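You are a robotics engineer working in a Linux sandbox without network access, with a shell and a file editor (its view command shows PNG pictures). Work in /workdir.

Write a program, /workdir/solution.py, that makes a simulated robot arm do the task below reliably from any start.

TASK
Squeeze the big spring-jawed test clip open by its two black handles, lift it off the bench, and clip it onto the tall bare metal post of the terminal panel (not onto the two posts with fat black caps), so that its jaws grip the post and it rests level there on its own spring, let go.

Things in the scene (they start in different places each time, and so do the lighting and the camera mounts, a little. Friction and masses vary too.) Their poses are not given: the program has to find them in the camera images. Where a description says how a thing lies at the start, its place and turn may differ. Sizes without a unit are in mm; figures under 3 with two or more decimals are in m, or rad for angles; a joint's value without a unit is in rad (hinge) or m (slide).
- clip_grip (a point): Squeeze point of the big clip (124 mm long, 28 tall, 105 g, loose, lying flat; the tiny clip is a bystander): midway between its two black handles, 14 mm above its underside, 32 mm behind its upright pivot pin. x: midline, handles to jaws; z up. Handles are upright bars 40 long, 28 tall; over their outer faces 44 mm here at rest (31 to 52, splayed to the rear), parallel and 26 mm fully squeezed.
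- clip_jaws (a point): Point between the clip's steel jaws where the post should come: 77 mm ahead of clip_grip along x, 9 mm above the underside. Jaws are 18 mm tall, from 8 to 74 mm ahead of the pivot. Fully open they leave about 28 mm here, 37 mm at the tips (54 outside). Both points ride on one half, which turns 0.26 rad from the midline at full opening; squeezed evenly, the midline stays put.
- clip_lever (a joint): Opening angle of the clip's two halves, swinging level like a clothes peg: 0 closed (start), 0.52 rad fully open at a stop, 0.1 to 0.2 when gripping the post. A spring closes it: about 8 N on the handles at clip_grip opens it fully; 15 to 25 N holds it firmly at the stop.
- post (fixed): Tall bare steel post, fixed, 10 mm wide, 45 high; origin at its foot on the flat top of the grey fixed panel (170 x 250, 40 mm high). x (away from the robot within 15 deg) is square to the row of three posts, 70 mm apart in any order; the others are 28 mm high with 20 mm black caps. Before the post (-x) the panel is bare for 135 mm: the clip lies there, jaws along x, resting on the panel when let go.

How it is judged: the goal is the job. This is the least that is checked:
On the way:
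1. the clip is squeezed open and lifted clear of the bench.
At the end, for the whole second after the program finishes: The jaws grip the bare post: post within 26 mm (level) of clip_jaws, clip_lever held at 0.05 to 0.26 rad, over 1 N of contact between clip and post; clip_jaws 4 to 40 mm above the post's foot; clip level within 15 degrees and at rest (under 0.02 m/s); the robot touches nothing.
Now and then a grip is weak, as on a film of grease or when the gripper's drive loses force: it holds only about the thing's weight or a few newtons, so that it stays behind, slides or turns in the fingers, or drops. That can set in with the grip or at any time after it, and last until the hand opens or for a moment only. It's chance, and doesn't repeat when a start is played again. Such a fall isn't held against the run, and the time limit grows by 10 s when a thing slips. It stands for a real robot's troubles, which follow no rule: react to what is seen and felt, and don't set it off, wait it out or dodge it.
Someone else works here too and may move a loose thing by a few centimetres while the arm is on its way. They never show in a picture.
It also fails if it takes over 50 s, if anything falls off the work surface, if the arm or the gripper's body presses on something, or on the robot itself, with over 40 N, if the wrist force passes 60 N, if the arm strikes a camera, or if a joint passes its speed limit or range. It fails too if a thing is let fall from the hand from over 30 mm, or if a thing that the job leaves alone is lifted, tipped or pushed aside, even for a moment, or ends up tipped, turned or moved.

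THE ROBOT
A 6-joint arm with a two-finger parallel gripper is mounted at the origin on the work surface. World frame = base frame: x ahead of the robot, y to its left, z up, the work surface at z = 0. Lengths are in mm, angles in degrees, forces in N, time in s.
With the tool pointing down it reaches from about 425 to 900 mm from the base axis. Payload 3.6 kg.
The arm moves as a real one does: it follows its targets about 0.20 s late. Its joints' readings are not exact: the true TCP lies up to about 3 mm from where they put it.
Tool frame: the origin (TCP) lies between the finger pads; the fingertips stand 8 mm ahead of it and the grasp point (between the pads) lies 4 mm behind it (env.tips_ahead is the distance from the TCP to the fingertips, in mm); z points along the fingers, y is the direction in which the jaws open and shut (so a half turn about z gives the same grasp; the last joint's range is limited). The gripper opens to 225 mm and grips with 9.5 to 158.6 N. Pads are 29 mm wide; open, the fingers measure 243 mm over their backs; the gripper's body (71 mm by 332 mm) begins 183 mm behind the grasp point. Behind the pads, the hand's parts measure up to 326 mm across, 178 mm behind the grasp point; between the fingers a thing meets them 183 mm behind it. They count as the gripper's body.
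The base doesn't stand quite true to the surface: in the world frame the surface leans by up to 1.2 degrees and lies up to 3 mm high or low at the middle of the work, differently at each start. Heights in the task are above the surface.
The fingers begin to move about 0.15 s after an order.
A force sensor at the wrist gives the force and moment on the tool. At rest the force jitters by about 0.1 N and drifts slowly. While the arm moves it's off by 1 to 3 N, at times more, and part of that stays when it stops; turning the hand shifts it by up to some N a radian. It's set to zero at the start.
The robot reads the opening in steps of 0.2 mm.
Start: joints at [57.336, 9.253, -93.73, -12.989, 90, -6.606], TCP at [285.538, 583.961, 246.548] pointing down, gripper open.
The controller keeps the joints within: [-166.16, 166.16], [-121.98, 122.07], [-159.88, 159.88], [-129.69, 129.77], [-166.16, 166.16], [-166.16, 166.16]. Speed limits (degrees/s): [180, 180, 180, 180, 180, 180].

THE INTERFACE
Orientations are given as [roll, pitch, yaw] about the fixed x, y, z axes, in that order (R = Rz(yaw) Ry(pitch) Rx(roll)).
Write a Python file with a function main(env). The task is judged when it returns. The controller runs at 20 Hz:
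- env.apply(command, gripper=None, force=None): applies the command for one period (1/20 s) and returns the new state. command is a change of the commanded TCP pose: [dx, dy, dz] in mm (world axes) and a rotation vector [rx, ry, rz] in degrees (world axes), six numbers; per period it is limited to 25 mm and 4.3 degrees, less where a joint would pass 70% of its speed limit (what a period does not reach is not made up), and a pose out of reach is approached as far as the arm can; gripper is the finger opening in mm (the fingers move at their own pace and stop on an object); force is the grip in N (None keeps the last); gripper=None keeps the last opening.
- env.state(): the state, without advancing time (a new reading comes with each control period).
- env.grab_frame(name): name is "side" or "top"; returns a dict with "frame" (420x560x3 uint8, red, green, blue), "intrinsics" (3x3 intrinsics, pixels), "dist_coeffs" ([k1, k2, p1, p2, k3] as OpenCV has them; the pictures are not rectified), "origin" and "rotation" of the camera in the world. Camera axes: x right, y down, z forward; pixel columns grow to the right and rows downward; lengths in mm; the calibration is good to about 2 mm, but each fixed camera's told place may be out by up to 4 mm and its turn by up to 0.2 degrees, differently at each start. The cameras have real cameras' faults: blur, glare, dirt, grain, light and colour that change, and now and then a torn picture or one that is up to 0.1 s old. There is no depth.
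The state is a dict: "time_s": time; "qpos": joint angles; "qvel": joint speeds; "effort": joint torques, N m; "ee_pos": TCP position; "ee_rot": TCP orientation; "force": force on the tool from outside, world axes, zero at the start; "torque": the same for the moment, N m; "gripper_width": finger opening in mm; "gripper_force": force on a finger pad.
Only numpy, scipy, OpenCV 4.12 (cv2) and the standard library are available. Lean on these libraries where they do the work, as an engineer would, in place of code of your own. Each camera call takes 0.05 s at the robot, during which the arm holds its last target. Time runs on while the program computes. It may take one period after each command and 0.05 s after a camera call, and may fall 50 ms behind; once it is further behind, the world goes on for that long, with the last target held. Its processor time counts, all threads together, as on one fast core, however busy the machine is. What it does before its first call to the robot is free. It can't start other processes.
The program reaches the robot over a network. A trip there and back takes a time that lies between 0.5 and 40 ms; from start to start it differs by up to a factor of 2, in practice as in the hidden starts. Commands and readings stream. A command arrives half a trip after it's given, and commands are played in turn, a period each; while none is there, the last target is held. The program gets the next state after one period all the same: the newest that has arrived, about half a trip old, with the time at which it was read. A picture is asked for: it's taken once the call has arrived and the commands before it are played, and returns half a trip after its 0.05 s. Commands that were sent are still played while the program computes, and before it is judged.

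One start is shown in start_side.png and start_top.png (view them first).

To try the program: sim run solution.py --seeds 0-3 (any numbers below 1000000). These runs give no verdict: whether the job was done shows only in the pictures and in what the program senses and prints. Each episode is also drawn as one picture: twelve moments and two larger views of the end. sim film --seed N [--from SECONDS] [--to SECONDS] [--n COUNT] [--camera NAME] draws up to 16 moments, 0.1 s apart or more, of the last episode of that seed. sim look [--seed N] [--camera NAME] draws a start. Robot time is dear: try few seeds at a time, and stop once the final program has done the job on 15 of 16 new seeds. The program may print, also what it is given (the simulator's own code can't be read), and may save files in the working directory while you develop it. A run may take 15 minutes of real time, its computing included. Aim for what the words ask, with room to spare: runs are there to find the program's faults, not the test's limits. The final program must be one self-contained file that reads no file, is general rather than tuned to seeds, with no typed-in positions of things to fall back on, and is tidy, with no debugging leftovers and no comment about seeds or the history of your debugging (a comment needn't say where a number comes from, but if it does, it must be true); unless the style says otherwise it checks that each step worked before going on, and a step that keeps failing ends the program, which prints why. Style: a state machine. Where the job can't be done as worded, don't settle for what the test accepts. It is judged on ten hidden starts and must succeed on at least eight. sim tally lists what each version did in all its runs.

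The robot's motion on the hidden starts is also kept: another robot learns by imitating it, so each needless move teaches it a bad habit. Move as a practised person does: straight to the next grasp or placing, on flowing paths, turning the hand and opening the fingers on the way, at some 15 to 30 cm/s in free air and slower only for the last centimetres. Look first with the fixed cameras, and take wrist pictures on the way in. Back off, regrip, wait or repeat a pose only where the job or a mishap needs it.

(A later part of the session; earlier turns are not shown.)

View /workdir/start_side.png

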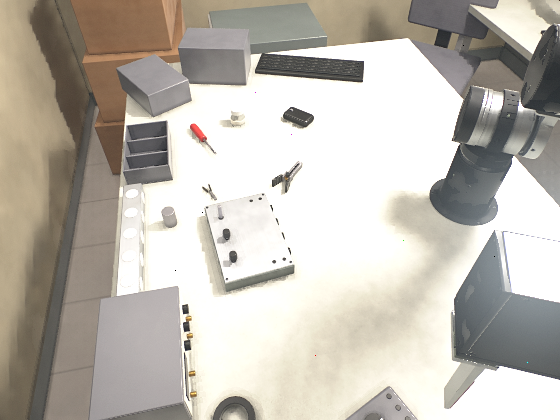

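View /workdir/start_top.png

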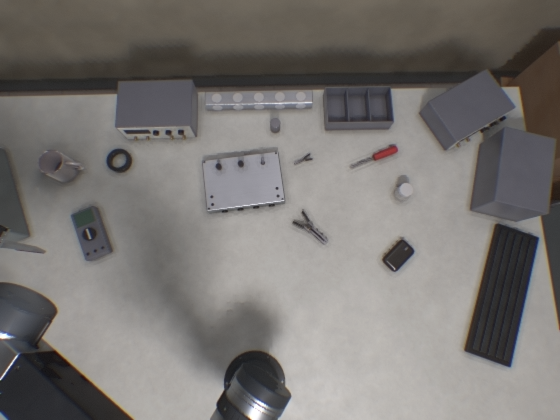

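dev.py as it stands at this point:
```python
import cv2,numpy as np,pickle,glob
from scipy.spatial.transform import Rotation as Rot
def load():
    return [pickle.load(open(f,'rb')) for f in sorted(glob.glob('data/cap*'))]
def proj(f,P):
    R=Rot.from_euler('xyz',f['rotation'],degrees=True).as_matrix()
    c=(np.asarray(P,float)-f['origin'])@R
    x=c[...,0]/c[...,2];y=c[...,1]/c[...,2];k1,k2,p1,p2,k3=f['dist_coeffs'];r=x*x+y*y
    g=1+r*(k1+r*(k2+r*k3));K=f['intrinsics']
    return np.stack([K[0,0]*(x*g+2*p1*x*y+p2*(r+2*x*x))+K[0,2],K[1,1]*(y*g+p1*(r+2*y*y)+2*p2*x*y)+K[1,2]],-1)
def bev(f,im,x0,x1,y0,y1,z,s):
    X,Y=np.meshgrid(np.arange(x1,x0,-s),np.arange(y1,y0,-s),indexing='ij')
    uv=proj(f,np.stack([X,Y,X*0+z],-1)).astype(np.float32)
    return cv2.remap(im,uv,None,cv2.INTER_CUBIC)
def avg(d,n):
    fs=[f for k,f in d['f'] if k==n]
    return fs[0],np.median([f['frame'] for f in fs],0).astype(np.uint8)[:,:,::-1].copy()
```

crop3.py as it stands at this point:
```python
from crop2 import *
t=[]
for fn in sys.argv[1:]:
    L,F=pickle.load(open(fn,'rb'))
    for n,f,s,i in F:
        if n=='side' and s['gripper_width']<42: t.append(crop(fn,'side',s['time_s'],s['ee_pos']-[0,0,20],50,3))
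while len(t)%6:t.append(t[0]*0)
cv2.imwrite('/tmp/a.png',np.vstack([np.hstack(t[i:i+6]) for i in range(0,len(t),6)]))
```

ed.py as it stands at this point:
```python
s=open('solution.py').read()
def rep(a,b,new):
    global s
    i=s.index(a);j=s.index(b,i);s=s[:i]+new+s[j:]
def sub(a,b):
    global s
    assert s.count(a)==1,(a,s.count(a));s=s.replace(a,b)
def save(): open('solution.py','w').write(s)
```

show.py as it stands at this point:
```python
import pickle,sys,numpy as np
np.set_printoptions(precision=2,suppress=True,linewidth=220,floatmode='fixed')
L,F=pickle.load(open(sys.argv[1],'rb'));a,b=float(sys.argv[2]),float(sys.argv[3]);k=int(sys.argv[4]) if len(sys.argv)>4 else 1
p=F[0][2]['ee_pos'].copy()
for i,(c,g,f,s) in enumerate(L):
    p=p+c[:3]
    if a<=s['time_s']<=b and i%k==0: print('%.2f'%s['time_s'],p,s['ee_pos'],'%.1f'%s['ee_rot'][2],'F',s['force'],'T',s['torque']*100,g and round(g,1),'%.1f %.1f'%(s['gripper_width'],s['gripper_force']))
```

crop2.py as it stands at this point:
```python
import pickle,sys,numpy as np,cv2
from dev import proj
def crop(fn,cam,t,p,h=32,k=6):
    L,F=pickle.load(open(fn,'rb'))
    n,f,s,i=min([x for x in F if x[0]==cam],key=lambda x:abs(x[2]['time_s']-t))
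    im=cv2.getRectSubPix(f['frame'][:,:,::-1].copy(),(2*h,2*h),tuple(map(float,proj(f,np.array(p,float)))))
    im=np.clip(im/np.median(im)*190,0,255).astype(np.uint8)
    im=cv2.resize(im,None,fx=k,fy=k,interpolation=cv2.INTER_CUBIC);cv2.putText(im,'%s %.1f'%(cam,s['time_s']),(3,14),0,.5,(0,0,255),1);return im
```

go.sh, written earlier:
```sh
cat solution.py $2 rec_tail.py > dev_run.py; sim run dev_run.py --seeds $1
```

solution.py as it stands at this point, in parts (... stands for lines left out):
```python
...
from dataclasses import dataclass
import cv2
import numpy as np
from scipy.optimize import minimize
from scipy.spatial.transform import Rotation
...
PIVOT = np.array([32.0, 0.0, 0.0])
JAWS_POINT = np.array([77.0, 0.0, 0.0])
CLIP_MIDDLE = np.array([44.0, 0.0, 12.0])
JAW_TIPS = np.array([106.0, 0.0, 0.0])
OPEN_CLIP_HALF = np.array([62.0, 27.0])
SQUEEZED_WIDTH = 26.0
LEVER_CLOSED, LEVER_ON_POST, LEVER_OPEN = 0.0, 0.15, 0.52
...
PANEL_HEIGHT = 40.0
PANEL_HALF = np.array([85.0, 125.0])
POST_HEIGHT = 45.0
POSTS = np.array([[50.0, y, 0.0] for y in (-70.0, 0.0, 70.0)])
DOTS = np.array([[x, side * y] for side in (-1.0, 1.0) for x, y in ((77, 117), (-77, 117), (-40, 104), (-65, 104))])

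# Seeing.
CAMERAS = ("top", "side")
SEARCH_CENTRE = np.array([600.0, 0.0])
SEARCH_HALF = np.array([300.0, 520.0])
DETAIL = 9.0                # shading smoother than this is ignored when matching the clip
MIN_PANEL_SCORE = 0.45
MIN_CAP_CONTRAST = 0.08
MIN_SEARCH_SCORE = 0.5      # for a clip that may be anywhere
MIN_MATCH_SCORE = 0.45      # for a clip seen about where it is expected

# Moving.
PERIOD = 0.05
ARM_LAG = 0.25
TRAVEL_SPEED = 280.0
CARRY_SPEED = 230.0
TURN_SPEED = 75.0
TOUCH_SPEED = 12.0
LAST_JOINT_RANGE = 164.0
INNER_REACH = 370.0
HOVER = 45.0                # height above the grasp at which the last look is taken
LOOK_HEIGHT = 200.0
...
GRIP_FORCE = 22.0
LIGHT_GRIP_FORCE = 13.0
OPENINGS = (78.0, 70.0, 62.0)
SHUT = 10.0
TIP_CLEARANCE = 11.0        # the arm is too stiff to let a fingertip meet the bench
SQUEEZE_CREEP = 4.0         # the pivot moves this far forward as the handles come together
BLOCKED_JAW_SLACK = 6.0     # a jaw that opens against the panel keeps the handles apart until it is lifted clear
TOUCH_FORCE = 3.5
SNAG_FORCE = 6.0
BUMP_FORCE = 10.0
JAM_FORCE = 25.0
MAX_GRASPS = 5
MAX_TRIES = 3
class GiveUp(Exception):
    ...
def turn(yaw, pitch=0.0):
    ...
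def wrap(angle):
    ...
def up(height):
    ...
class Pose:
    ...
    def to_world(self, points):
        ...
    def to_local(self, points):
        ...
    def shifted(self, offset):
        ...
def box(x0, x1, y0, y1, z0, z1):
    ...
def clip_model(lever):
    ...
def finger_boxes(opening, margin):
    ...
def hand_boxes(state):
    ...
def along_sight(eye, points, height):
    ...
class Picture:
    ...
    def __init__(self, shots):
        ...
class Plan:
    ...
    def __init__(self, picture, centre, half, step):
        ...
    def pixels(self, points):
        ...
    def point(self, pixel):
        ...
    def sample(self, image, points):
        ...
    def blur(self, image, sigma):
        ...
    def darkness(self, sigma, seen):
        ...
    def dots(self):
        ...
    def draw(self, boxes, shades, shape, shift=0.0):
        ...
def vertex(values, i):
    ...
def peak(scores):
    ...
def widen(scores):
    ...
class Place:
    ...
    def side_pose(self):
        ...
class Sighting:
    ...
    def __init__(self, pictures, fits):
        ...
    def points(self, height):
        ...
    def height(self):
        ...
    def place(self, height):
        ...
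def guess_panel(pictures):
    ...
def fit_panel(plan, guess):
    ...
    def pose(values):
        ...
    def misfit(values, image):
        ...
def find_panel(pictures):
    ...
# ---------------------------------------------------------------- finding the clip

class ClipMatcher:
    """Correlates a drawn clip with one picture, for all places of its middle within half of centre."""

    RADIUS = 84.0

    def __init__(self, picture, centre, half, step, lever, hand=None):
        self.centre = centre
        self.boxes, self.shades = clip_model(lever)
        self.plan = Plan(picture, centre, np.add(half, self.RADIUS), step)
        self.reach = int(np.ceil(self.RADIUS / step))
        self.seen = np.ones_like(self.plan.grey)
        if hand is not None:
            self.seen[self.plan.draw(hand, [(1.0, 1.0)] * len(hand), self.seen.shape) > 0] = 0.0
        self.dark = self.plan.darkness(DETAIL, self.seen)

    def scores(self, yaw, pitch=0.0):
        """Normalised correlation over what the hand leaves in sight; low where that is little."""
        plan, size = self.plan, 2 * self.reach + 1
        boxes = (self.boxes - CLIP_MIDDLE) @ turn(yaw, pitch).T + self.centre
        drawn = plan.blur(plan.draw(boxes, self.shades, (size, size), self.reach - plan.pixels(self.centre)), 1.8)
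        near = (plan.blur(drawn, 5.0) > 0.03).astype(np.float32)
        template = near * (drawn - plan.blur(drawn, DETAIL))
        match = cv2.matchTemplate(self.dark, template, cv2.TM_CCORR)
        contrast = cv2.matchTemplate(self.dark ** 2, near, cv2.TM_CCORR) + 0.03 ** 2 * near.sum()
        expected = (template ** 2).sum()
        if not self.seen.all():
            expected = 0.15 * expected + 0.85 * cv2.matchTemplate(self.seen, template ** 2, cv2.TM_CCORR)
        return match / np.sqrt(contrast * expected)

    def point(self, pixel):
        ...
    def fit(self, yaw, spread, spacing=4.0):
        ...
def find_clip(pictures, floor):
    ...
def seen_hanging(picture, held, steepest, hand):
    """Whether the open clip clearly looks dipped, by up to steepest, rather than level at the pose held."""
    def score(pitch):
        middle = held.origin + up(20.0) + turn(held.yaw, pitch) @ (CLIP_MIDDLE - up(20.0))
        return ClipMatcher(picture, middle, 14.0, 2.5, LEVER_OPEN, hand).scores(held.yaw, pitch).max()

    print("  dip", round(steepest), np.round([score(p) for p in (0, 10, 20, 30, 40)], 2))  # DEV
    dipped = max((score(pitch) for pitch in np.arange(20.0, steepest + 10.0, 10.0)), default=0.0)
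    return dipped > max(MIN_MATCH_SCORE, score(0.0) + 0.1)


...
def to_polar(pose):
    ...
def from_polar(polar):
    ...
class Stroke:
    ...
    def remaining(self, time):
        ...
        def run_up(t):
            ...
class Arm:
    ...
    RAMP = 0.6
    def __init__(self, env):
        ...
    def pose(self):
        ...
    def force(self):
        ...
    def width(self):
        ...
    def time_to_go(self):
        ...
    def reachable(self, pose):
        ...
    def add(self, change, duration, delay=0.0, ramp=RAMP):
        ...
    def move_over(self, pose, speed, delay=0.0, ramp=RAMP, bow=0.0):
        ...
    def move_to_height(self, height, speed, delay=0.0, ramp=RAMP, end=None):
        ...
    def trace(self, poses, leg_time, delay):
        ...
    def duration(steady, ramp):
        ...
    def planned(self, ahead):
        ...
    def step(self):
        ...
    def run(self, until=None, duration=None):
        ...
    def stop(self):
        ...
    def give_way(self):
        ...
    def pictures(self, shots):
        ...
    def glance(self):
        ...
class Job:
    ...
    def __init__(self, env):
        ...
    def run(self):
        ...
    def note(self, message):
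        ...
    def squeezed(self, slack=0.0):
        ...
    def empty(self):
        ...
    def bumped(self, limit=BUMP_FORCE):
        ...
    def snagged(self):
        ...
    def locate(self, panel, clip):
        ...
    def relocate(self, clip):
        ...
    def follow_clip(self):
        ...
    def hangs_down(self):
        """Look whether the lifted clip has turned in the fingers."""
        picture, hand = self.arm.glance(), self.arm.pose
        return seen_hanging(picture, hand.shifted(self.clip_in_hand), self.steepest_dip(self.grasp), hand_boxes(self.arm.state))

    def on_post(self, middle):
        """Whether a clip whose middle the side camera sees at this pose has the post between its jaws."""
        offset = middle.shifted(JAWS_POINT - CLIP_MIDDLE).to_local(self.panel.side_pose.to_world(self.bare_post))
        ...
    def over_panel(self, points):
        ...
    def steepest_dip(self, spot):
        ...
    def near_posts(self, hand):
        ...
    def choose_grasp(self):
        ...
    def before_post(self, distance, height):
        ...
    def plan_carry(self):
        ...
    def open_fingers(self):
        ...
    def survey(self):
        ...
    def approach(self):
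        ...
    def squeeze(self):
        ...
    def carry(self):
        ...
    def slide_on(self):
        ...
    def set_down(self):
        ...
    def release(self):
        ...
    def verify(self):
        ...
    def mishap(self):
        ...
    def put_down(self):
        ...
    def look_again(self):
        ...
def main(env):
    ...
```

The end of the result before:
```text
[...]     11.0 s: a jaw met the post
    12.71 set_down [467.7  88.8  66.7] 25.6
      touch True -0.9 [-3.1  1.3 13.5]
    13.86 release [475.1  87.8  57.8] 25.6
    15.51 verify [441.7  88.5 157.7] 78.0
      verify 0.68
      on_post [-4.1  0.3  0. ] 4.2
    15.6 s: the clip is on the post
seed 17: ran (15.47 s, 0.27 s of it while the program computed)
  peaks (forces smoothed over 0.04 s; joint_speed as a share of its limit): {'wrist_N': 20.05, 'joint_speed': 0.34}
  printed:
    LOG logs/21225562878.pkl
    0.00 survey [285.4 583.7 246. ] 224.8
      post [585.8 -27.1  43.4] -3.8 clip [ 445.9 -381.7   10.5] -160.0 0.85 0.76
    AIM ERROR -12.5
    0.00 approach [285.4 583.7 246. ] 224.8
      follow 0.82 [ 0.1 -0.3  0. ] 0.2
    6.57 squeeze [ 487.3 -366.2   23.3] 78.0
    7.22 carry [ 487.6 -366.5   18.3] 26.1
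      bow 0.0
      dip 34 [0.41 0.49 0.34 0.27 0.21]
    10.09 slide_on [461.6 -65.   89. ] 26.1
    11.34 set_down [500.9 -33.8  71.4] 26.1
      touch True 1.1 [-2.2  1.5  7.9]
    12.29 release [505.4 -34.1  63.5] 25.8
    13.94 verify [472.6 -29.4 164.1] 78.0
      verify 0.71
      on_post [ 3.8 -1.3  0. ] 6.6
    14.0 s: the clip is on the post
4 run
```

```bash
cd /workdir; cat > t7.py <<'E'
from dev import *
import solution as S
from solution import *
import itertools
np.set_printoptions(precision=2,suppress=True,linewidth=220)
data=[]
for fn in sorted(glob.glob('logs/*.pkl')):
    if '2035' in fn: continue
    L,F=pickle.load(open(fn,'rb'))
    for n,f,s,i in F:
        if n!='side' or not 24<s['gripper_width']<33 or s['ee_pos'][1]>-95: continue
        w=np.array([l[3]['gripper_width'] for l in L[:i]]);k=len(w)-np.argmax(w[::-1]>45)
        z0=L[min(k+4,i-1)][3]['ee_pos'][2];age=i-k
        droop=('21019' in fn and age>22) or (fn[5:10]=='21211' and s['time_s']<9)
        if not droop and (age>22 or s['ee_pos'][2]-z0<20): continue
        data.append((droop,Picture([f]),s,z0,fn,f))
print(len(data),sum(d[0] for d in data))
def sc(d,pitch,half,lever,inner,side):
    _,P,s,z0,*_=d;held=Pose(np.array(s['ee_pos']),s['ee_rot'][2]).shifted([4,0,-19])
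    piv=held.origin+up(20.);middle=piv+turn(held.yaw,pitch)@(CLIP_MIDDLE-up(20.))
    m=ClipMatcher(P,middle,half,2.5,lever,hand_boxes(s))
    m.shades=[m.shades[0]]+[(side,.3),(inner,inner),(.7,.5),(1.,1.)]*2
    return m.scores(held.yaw,pitch).max()
for det,inner,side in itertools.product((9,16),(1.,.7),(.55,)):
    S.DETAIL=det;R=[]
    for d in data:
        room=d[2]['ee_pos'][2]-d[3]+19;st=np.degrees(np.arcsin(min(room/111.6,1)))-9.8
        R.append([d[0],max(sc(d,p,14,.52,inner,side) for p in (0,7)),max([0]+[sc(d,p,14,l,inner,side) for p in np.arange(20,st+10,10) for l in (.52,)])])
    R=np.array(R);lv=R[R[:,0]==0];dr=R[R[:,0]==1]
    print(det,inner,side,'\n level: lowest',np.sort(lv[:,1])[:6],'diff',np.sort(lv[:,2]-lv[:,1])[-6:],'\n droop: level',dr[:,1],'diff',dr[:,2]-dr[:,1])
E
python3 t7.py; python3 crop3.py logs/21211* logs/2122*
```

View /tmp/a.png

```text
48 6
9 1.0 0.55 
 level: lowest [0.4  0.43 0.46 0.46 0.47 0.47] diff [-0.07 -0.06 -0.06 -0.03 -0.02  0.03] 
 droop: level [0.18 0.41 0.19 0.22 0.27 0.26] diff [0.21 0.14 0.39 0.09 0.2  0.09]
9 0.7 0.55 
 level: lowest [0.33 0.43 0.44 0.45 0.46 0.47] diff [-0.03 -0.02 -0.02 -0.02  0.01  0.05] 
 droop: level [0.23 0.44 0.22 0.24 0.31 0.26] diff [0.19 0.11 0.34 0.04 0.1  0.08]
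16 1.0 0.55 
 level: lowest [0.45 0.49 0.53 0.53 0.56 0.56] diff [-0.08 -0.06 -0.03 -0.03 -0.03 -0.02] 
 droop: level [0.26 0.47 0.17 0.29 0.26 0.37] diff [0.21 0.19 0.48 0.13 0.18 0.12]
16 0.7 0.55 
 level: lowest [0.43 0.46 0.51 0.52 0.52 0.56] diff [-0.08 -0.07 -0.05 -0.03 -0.03  0.  ] 
 droop: level [0.32 0.5  0.22 0.33 0.29 0.38] diff [0.16 0.16 0.39 0.09 0.09 0.12]
```

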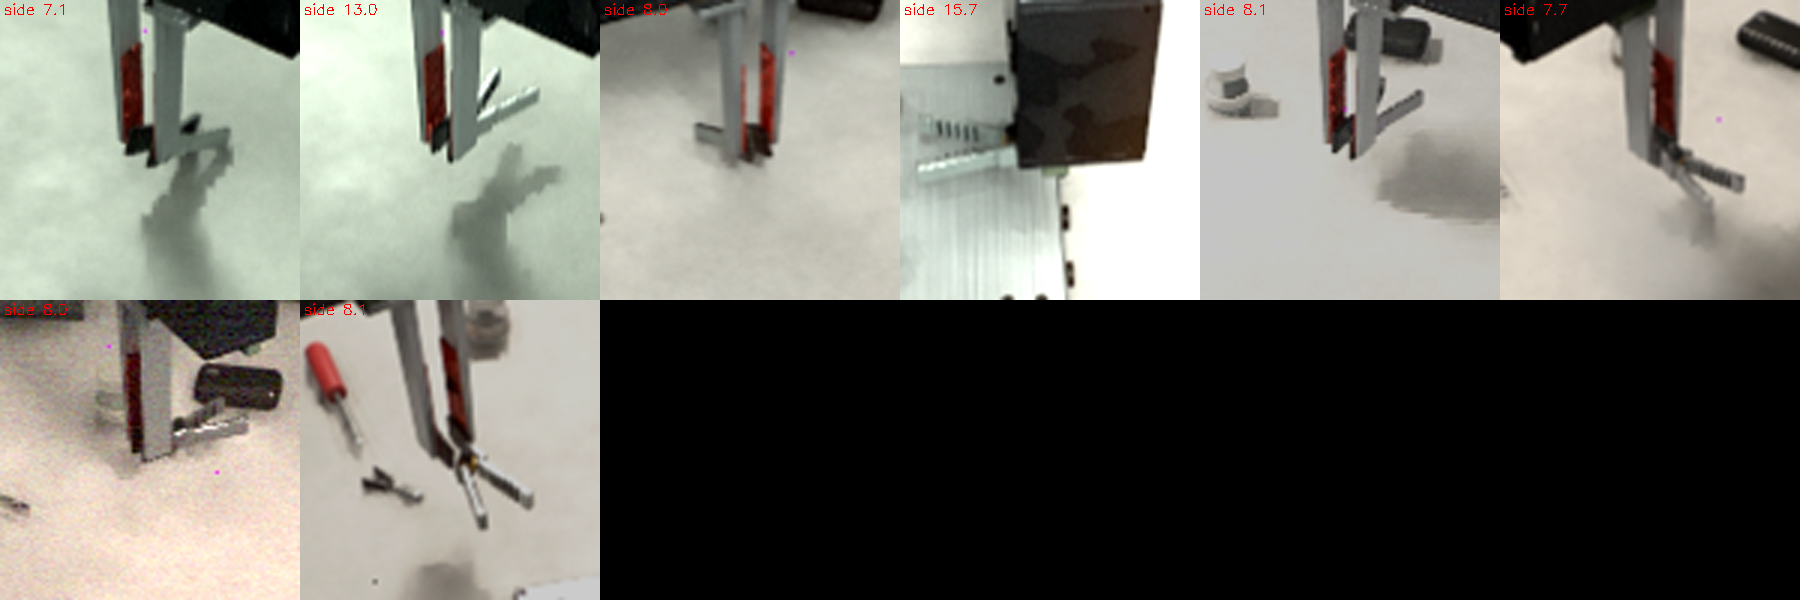

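```bash
cd /workdir; python3 - <<'E'
from ed import *
sub('''    def __init__(self, picture, centre, half, step, lever, hand=None):
        self.centre = centre''','''    def __init__(self, picture, centre, half, step, lever, hand=None, detail=9.0):
        """Shading smoother than detail is ignored."""
        self.centre, self.detail = centre, detail''')
sub("self.plan.darkness(DETAIL, self.seen)","self.plan.darkness(detail, self.seen)")
sub("plan.blur(drawn, DETAIL)","plan.blur(drawn, self.detail)")
sub("DETAIL = 9.0                # shading smoother than this is ignored when matching the clip\n","")
sub("# for a clip seen about where it is expected\n","# for a clip seen about where it is expected\nMIN_HELD_SCORE = 0.35       # for a clip half hidden by the fingers\n")
sub("LEVER_OPEN, hand).scores","LEVER_OPEN, hand, detail=16.0).scores")
sub("max(MIN_MATCH_SCORE, score(0.0) + 0.1)","max(MIN_HELD_SCORE, score(0.0) + 0.07, score(7.0) + 0.07)")
sub('''        """Look whether the lifted clip has turned in the fingers."""
''','''        """Look whether the lifted clip has turned in the fingers.

        Not over the panel, where the hand hides it and where it can only dip a little, which setting it down undoes.
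        """
        if self.over_panel(self.clip.pose.origin):
            return False
''')
save()
E
python3 - <<'E'
exec(open('t7.py').read().split("def sc(")[0])
import io,contextlib
for d in data:
    _,P,s,z0,*_=d;held=Pose(np.array(s['ee_pos']),s['ee_rot'][2]).shifted([4,0,-19])
    st=np.degrees(np.arcsin(min((s['ee_pos'][2]-z0+19)/111.6,1)))-9.8;o=io.StringIO()
    with contextlib.redirect_stdout(o): r=seen_hanging(P,held,st,hand_boxes(s))
    if r or d[0]: print(d[0],r,o.getvalue().strip())
E
sh go.sh 20-27 | grep -vE "^    [0-9.]+ (survey|approach|squeeze|carry|slide_on|set_down|release|verify)|drawn"
```

```text
48 6
True True dip 43 [0.21 0.3  0.41 0.47 0.48]
True True dip 68 [0.46 0.42 0.37 0.3  0.36]
True True dip 43 [0.11 0.21 0.14 0.58 0.65]
True True dip 80 [0.3  0.25 0.27 0.27 0.24]
True True dip 29 [0.27 0.25 0.44 0.44 0.41]
True True dip 32 [0.34 0.37 0.45 0.46 0.5 ]
seed 20: ran (15.46 s, 0.27 s of it while the program computed)
  peaks (forces smoothed over 0.04 s; joint_speed as a share of its limit): {'wrist_N': 18.31, 'joint_speed': 0.26}; upsets: ['clip was moved 26 mm at 4.5 s']
  printed:
    LOG logs/21272983101.pkl
      post [633.   70.3  39.7] 0.7 clip [ 359.2 -285.8   12.9] -93.5 0.83 0.67
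      follow 0.56 [-20.6  17.6   0. ] -1.1
    5.7 s: the clip has moved by 28 mm
      follow 0.60 [-0.5  0.3  0. ] 0.2
      bow 0.0
      dip 29 [0.67 0.58 0.68 0.61 0.51]
      touch True 1.4 [-2.1 -0.6 10.8]
      verify 0.69
      on_post [-1.6 -1.7  0. ] 1.3
    14.0 s: the clip is on the post
seed 21: ran (18.41 s, 0.28 s of it while the program computed)
  peaks (forces smoothed over 0.04 s; joint_speed as a share of its limit): {'wrist_N': 5.22, 'joint_speed': 0.24}
  printed:
    LOG logs/21272922687.pkl
      post [595.7 215.6  41.7] -11.7 clip [ 586.  -380.9   11.9] 80.6 0.79 0.76
      follow 0.78 [-0.2  0.4  0. ] 0.1
      bow high
      dip 70 [0.72 0.68 0.6  0.53 0.48]
      touch False -6.1 [-0.2 -0.1  1.5]
      verify 0.74
      on_post [ 6.4 -0.4  0. ] -2.9
    17.0 s: the clip is on the post
seed 22: ran (21.74 s, 0.27 s of it while the program computed)
  peaks (forces smoothed over 0.04 s; joint_speed as a share of its limit): {'wrist_N': 19.92, 'joint_speed': 0.38}
  printed:
    LOG logs/21272994215.pkl
      post [603.   39.1  39.6] 4.6 clip [ 491.5 -126.2   11.9] 163.5 0.78 0.72
      follow 0.76 [-0.1 -0.1  0. ] 0.1
      bow 0.0
      dip 30 [0.41 0.52 0.5  0.3  0.22]
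    7.37 mishap [ 530.  -136.8   74.1] 28.9
    7.7 s: the clip has shifted in the fingers
    7.72 put_down [ 532.  -135.3   82. ] 28.9
      follow 0.62 [-2.5  1.7  0. ] -0.0
      bow 0.0
      dip 30 [0.49 0.48 0.42 0.27 0.22]
      touch True -0.0 [-2.8 -0.2 10.8]
      verify 0.81
      on_post [-0.3 -0.2  0. ] 0.3
    20.2 s: the clip is on the post
seed 23: ran (14.42 s, 0.27 s of it while the program computed)
  peaks (forces smoothed over 0.04 s; joint_speed as a share of its limit): {'wrist_N': 20.11, 'joint_speed': 0.21}; upsets: ['clip was moved 27 mm at 3.9 s']
  printed:
    LOG logs/21272986272.pkl
      post [702.2  32.4  40.1] -11.0 clip [ 477.4 -156.3   13.1] -24.7 0.78 0.76
      follow 0.79 [21.  17.2  0. ] 0.1
    5.1 s: the clip has moved by 27 mm
      follow 0.79 [-0.1 -0.3  0. ] 0.4
      bow 0.0
      dip 29 [0.68 0.56 0.3  0.22 0.18]
      touch True 1.6 [-3.3  0.1 10.1]
      verify 0.72
      on_post [-2.2  0.3  0. ] -0.4
    12.9 s: the clip is on the post
seed 24: ran (16.14 s, 0.28 s of it while the program computed)
  peaks (forces smoothed over 0.04 s; joint_speed as a share of its limit): {'wrist_N': 16.9, 'joint_speed': 0.3}; upsets: ['clip was moved 35 mm at 4.2 s']
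  printed:
    LOG logs/21284461871.pkl
      post [555.1 114.3  44.4] 0.2 clip [ 575.2 -240.7   10.5] 86.7 0.77 0.83
      follow 0.81 [-32.4 -14.4   0. ] 0.6
    5.3 s: the clip has moved by 36 mm
      follow 0.83 [-0.2  0.3  0. ] 0.4
      bow 45.0
      dip 35 [0.74 0.67 0.63 0.6  0.56]
      touch True 0.5 [-3.9  0.4 11.2]
      verify 0.71
      on_post [ 2.9 -2.   0. ] 0.2
    14.7 s: the clip is on the post
seed 25: ran (14.72 s, 0.35 s of it while the program computed)
  peaks (forces smoothed over 0.04 s; joint_speed as a share of its limit): {'wrist_N': 11.2, 'joint_speed': 0.45}
  printed:
    LOG logs/21286045553.pkl
      post [ 695.4 -111.    39.1] -3.5 clip [ 514.6 -315.4   12.3] 69.5 0.80 0.64
      follow 0.78 [ 0.4 -1.2  0. ] -0.6
      bow 0.0
      dip 30 [0.71 0.64 0.54 0.41 0.36]
      touch True -1.2 [-1.9  0.5  4.5]
      verify 0.68
      on_post [ 4.2 -0.1  0. ] -1.2
    13.3 s: the clip is on the post
seed 26: ran (14.44 s, 0.33 s of it while the program computed)
  peaks (forces smoothed over 0.04 s; joint_speed as a share of its limit): {'wrist_N': 14.52, 'joint_speed': 0.49}
  printed:
    LOG logs/21287248470.pkl
      post [572.6  23.9  39.7] 6.1 clip [ 497.2 -174.2   10.3] 92.0 0.81 0.74
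      follow 0.78 [-0.1 -0.3  0. ] 0.0
      bow 20.0
      dip 33 [0.69 0.63 0.58 0.5  0.47]
      touch True -2.4 [-4.2  1.   9.9]
      verify 0.81
      on_post [ 2.2 -1.5  0. ] -0.2
    13.0 s: the clip is on the post
seed 27: ran (15.82 s, 0.27 s of it while the program computed)
  peaks (forces smoothed over 0.04 s; joint_speed as a share of its limit): {'wrist_N': 18.56, 'joint_speed': 0.51}; upsets: ['clip was moved 32 mm at 4.0 s']
  printed:
    LOG logs/21291263380.pkl
      post [529.1  26.2  42.1] -5.2 clip [ 485.6 -186.5    9.8] 113.9 0.78 0.68
      follow 0.79 [-27.1  19.9   0. ] 0.1
    5.3 s: the clip has moved by 34 mm
      follow 0.83 [ 0.  -0.3  0. ] 0.2
      bow high
      dip 68 [0.65 0.58 0.48 0.35 0.3 ]
      touch True -1.0 [-0.9  0.4  5. ]
      verify 0.60
      on_post [ 3.8 -1.1  0. ] -0.3
    14.3 s: the clip is on the post
8 run
```

```bash
cd /workdir; python3 show.py logs/21272922687.pkl 13.4 15.9 2; echo; python3 show.py logs/21272994215.pkl 6.1 8.4 1;  python3 - <<'E'
from crop2 import *
a,b='logs/21272922687.pkl','logs/21272994215.pkl'
r=[[crop(a,'side',0,(586,-380,12)),crop(a,'top',0,(586,-380,12)),crop(a,'side',8,(580,-420,90)),crop(a,'side',17,(565,220,50))],
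[crop(b,'top',0,(491,-126,12)),crop(b,'side',0,(491,-126,12)),crop(b,'side',7.3,(491,-126,60)),crop(b,'side',13,(491,-126,60))]]
cv2.imwrite('/tmp/a.png',np.vstack([np.hstack(x) for x in r]))
E
```

View /tmp/a.png

```text
13.49 [513.43 232.78  68.74] [501.30 236.17  69.32] -11.7 F [-0.12  0.11 -0.88] T [1.84 3.35 0.55] 10.0 25.8 21.7
13.59 [515.96 232.11  68.74] [509.28 235.05  70.38] -11.7 F [ 0.69 -0.49  0.08] T [ 1.11 -3.65 -0.10] 10.0 25.8 21.7
13.69 [516.35 232.01  68.74] [513.83 233.73  70.24] -11.7 F [ 0.50 -0.62 -0.45] T [-1.35 -2.89  0.01] 10.0 25.8 21.7
13.79 [516.35 232.01  68.14] [515.79 232.87  69.78] -11.7 F [ 0.49 -0.33 -0.99] T [-0.34  0.61  0.13] 10.0 25.8 21.7
13.89 [516.35 232.01  66.94] [516.52 232.54  69.43] -11.7 F [ 0.29 -0.18 -0.49] T [1.58 1.08 0.69] 10.0 25.8 21.7
13.99 [516.35 232.01  65.74] [516.29 232.31  68.41] -11.7 F [ 0.14 -0.38 -0.49] T [2.33 5.96 0.44] 10.0 25.8 21.7
14.09 [516.35 232.01  64.54] [515.83 232.13  67.10] -11.7 F [ 0.20 -0.34 -0.49] T [2.73 4.60 0.46] 10.0 25.8 21.7
14.19 [516.35 232.01  63.34] [516.28 232.26  66.32] -11.7 F [ 0.67 -0.03 -0.99] T [ 2.75  6.92 -0.46] 10.0 25.8 21.7
14.29 [516.35 232.01  62.14] [518.06 232.79  66.43] -11.7 F [-0.19 -0.17 -0.40] T [ 1.66  4.17 -0.15] 10.0 25.8 21.7
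14.39 [516.35 232.01  60.94] [519.29 233.16  66.15] -11.7 F [ 0.66  0.31 -0.08] T [ 6.92 -4.72  0.11] 10.0 25.8 21.7
14.49 [516.35 232.01  59.74] [518.47 232.91  64.27] -11.7 F [ 0.16  0.11 -0.81] T [ 0.73  6.83 -0.51] 10.0 25.8 21.7
14.59 [516.35 232.01  58.54] [517.60 232.66  62.36] -11.7 F [ 0.08 -0.00 -0.64] T [ 2.31  7.50 -0.44] 10.0 25.8 21.7
14.69 [516.35 232.01  57.34] [517.11 232.51  60.76] -11.7 F [-0.12  0.11 -0.69] T [ 1.62  6.11 -0.60] 10.0 25.8 21.7
14.79 [516.35 232.01  56.14] [516.84 232.42  59.34] -11.7 F [-0.06 -0.18 -0.70] T [ 2.55  5.98 -0.52] 10.0 25.8 21.7
14.89 [516.35 232.01  54.94] [516.69 232.38  58.03] -11.7 F [-0.17  0.15 -0.56] T [2.57 6.21 0.40] 10.0 25.8 21.7
14.99 [516.35 232.01  53.85] [516.60 232.35  56.76] -11.7 F [ 0.07 -0.34 -0.63] T [2.37 5.80 0.49] 10.0 25.8 21.7
15.09 [516.35 232.01  53.74] [516.54 232.34  55.55] -11.7 F [-0.05 -0.03 -0.84] T [2.94 5.59 0.78] 10.0 25.8 21.7
15.19 [516.35 232.01  53.74] [516.55 232.34  54.78] -11.7 F [-0.28 -0.10 -0.16] T [-1.70  3.90 -0.62] 10.0 25.8 21.7
15.29 [516.35 232.01  53.74] [516.73 232.39  54.64] -11.7 F [-0.21 -0.06  1.54] T [-4.35 16.64 -1.23] 10.0 25.8 21.7
15.39 [516.35 232.01  53.74] [516.80 232.41  54.61] -11.7 F [-0.82 -0.27  3.20] T [-5.45 33.23 -1.73] 78.0 25.8 21.6
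15.49 [516.35 232.01  53.74] [516.79 232.41  54.57] -11.7 F [-0.06 -1.01  0.49] T [-11.11   4.89  -2.40] 78.0 27.4 5.2
15.59 [516.35 232.01  53.74] [516.80 232.30  54.47] -11.7 F [ 0.34 -1.57 -0.24] T [-45.93  -0.49  -9.79] 78.0 38.3 3.1
15.69 [516.35 232.01  53.74] [516.82 232.18  54.39] -11.7 F [ 0.37 -0.28  0.03] T [ 0.20 -1.18  1.29] 78.0 51.5 0.0
15.79 [516.35 232.01  53.74] [516.83 232.16  54.39] -11.7 F [ 0.32 -0.34  0.20] T [ 0.53 -1.79  0.41] 78.0 65.0 0.0
15.89 [516.35 232.01  54.84] [516.83 232.16  54.38] -11.7 F [ 0.17 -0.15  0.44] T [2.25 1.27 0.19] 78.0 75.8 0.0

6.12 [ 533.72 -138.63   18.92] [ 533.81 -138.36   20.15] 173.6 F [-0.17 -0.25  0.07] T [-1.01 -1.68  0.19] 10.0 77.8 0.0
6.17 [ 533.72 -138.63   18.92] [ 533.89 -138.39   19.89] 173.6 F [ 0.08 -0.06  0.43] T [-1.19 -0.63  0.19] 10.0 74.3 0.0
6.22 [ 533.72 -138.63   18.92] [ 533.95 -138.41   19.76] 173.6 F [ 0.04 -0.10  0.52] T [-1.40 -0.87 -0.22] 10.0 68.6 0.0
6.28 [ 533.72 -138.63   18.92] [ 533.97 -138.42   19.68] 173.6 F [-0.08 -0.23  0.71] T [-1.56 -0.24  0.01] 10.0 62.4 0.0
6.33 [ 533.72 -138.63   18.92] [ 533.99 -138.43   19.63] 173.6 F [-0.07 -0.24  0.51] T [-1.44 -0.96 -0.79] 10.0 55.8 0.0
6.38 [ 533.72 -138.63   18.92] [ 534.00 -138.44   19.61] 173.6 F [0.01 0.06 0.47] T [-4.69 -3.18  0.67] 10.0 48.9 3.3
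6.42 [ 533.72 -138.63   18.92] [ 534.05 -138.44   19.63] 173.6 F [0.62 0.90 1.40] T [18.44 -9.55  1.02] 10.0 42.3 7.1
6.47 [ 533.72 -138.63   18.92] [ 534.05 -138.45   19.62] 173.6 F [0.07 0.33 1.71] T [16.09 -1.31 -0.90] 10.0 35.7 8.6
6.53 [ 533.72 -138.63   18.92] [ 534.09 -138.48   19.65] 173.6 F [ 0.61 -0.68  0.79] T [ -5.94 -18.13  -3.59] 10.0 30.7 20.0
6.58 [ 533.72 -138.63   19.10] [ 534.08 -138.47   19.64] 173.6 F [ 0.13 -0.09 -0.35] T [-0.27 -5.86 -0.12] 10.0 28.9 20.5
6.62 [ 533.72 -138.63   20.30] [ 534.08 -138.46   19.64] 173.6 F [ 0.27  0.39 -0.38] T [ 4.99 -6.42  0.37] 10.0 28.9 20.5
6.67 [ 533.72 -138.63   23.28] [ 534.08 -138.47   19.64] 173.6 F [ 0.21 -0.06 -0.39] T [-1.11 -5.13  0.61] 10.0 28.9 20.5
6.72 [ 533.72 -138.63   28.30] [ 534.08 -138.47   19.63] 173.6 F [ 0.20  0.09 -0.53] T [-0.32 -4.31  0.09] 10.0 28.9 20.5
6.78 [ 533.72 -138.63   35.10] [ 534.08 -138.47   19.64] 173.6 F [ 0.04  0.02 -0.19] T [-0.48 -3.60 -0.14] 10.0 28.9 20.5
6.83 [ 533.72 -138.63   42.92] [ 533.40 -138.19   19.59] 173.6 F [ 1.82 -0.65 -1.22] T [ -9.47 -36.97   0.46] 10.0 28.9 20.5
6.88 [ 533.72 -138.63   50.92] [ 530.86 -137.15   20.18] 173.6 F [-1.01  0.21 -4.00] T [0.63 0.45 0.62] 10.0 28.9 20.5
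6.92 [ 533.72 -138.63   58.92] [ 528.90 -136.34   22.90] 173.6 F [-0.81  0.35 -4.45] T [4.87 7.66 0.33] 10.0 28.9 20.5
6.97 [ 533.72 -138.63   66.71] [ 528.67 -136.25   28.11] 173.6 F [ 0.50  0.23 -2.91] T [-0.66 -6.29 -0.04] 10.0 28.9 20.5
7.03 [ 533.71 -138.61   73.45] [ 529.00 -136.38   34.66] 173.6 F [ 0.65 -0.26 -1.70] T [ -3.71 -12.81   0.92] 10.0 28.9 20.5
7.08 [ 533.68 -138.46   78.38] [ 529.33 -136.52   41.81] 173.6 F [ 0.15 -0.27 -1.75] T [ -3.77 -11.86   0.02] 10.0 28.9 20.5
7.12 [ 533.59 -138.07   81.28] [ 529.59 -136.63   49.14] 173.6 F [ 0.37 -0.27  0.31] T [ -2.99 -12.34   0.57] 10.0 28.9 20.5
7.17 [ 533.42 -137.33   82.42] [ 529.82 -136.72   56.24] 173.6 F [0.23 0.15 0.19] T [ -3.23 -12.36   0.34] 10.0 28.9 20.5
7.22 [ 533.15 -136.18   82.58] [ 530.01 -136.79   62.60] 173.6 F [-0.35 -0.18  0.79] T [ -2.25 -12.43   0.08] 10.0 28.9 20.5
7.37 [ 532.77 -134.56   82.58] [ 530.05 -136.81   74.14] 174.3 F [ 0.02  0.46 -0.22] T [-0.80 -7.99  0.06] 10.0 28.9 20.5
7.42 [ 532.77 -134.56   82.58] [ 530.34 -136.93   76.53] 174.8 F [ 0.32 -0.25 -0.32] T [ -1.80 -10.08   0.39] 10.0 28.9 20.5
7.47 [ 532.77 -134.56   82.58] [ 530.67 -137.06   78.30] 175.3 F [ 0.33 -0.16 -0.28] T [ -3.42 -12.23  -0.27] 10.0 28.9 20.5
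7.52 [ 532.77 -134.56   82.58] [ 530.95 -136.83   79.58] 176.0 F [-0.06 -0.13 -0.09] T [-3.73 -9.48  1.45] 10.0 28.9 20.5
7.57 [ 532.77 -134.56   82.58] [ 531.23 -136.40   80.49] 176.5 F [-0.24  0.67 -0.92] T [-0.74 -8.62  0.70] 10.0 28.9 20.5
7.62 [ 532.77 -134.56   82.58] [ 531.51 -135.97   81.15] 176.9 F [-0.11  0.07 -0.66] T [-0.83 -9.37  0.73] 10.0 28.9 20.5
7.67 [ 532.77 -134.56   82.58] [ 531.78 -135.60   81.65] 177.2 F [ 0.21  0.48 -1.01] T [ 0.69 -8.52  0.50] 10.0 28.9 20.5
7.72 [ 532.77 -134.56   82.58] [ 532.03 -135.29   82.03] 177.4 F [ 0.13  0.23 -0.68] T [ 0.50 -9.02  0.14] 10.0 28.9 20.5
7.77 [ 532.61 -134.56   82.58] [ 532.23 -135.04   82.30] 177.5 F [ 0.13  0.17 -0.68] T [ 0.73 -8.43  0.16] 10.0 28.9 20.5
7.82 [ 531.58 -134.59   82.58] [ 532.41 -134.83   82.52] 177.6 F [ 0.08  0.40 -0.59] T [-0.10 -8.74  0.79] 10.0 28.9 20.5
7.87 [ 529.07 -134.64   82.58] [ 532.52 -134.67   82.67] 177.6 F [ 0.16  0.06 -0.86] T [ -0.07 -10.57   0.45] 10.0 28.9 20.5
7.92 [ 524.94 -134.71   82.58] [ 532.59 -134.60   82.87] 177.6 F [ 0.19  0.29 -1.27] T [ 1.84 -8.97  0.83] 10.0 28.9 20.5
7.97 [ 519.53 -134.79   82.58] [ 532.80 -134.68   83.50] 177.6 F [ 0.11  0.46 -1.76] T [ 1.40 -8.12  0.19] 10.0 28.9 20.5
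8.02 [ 513.62 -134.84   82.58] [ 533.28 -134.88   84.96] 177.6 F [ 0.59  0.02 -1.75] T [-2.09 -9.53  0.12] 10.0 28.9 20.5
8.07 [ 508.09 -134.85   82.58] [ 532.44 -134.54   86.22] 177.6 F [2.89 0.50 1.32] T [ -3.14 -48.26   1.34] 10.0 28.9 20.5
8.12 [ 503.74 -134.84   82.58] [ 528.67 -133.81   85.97] 177.4 F [2.14 0.95 0.21] T [  2.70 -31.43   2.19] 10.0 28.9 20.5
8.17 [ 501.03 -134.84   82.53] [ 523.15 -133.22   85.03] 176.8 F [ 1.25  0.80 -0.76] T [  2.17 -17.16   0.86] 10.0 28.9 20.5
8.22 [ 500.18 -134.87   82.12] [ 517.18 -132.87   84.06] 176.1 F [-0.70  0.60 -1.15] T [4.44 1.85 0.47] 10.0 28.9 20.5
8.27 [ 500.90 -134.98   81.06] [ 512.15 -132.96   83.67] 175.5 F [-0.30  0.30 -0.67] T [0.86 5.74 0.31] 10.0 28.9 20.5
8.32 [ 502.47 -135.15   79.31] [ 508.16 -133.23   83.51] 174.9 F [-1.14  0.31 -0.36] T [-1.62 11.33  0.57] 10.0 28.9 20.5
8.37 [ 504.46 -135.38   77.09] [ 505.34 -133.53   83.23] 174.5 F [-1.12 -0.36 -0.98] T [-1.23 13.47  0.36] 10.0 28.9 20.5
```

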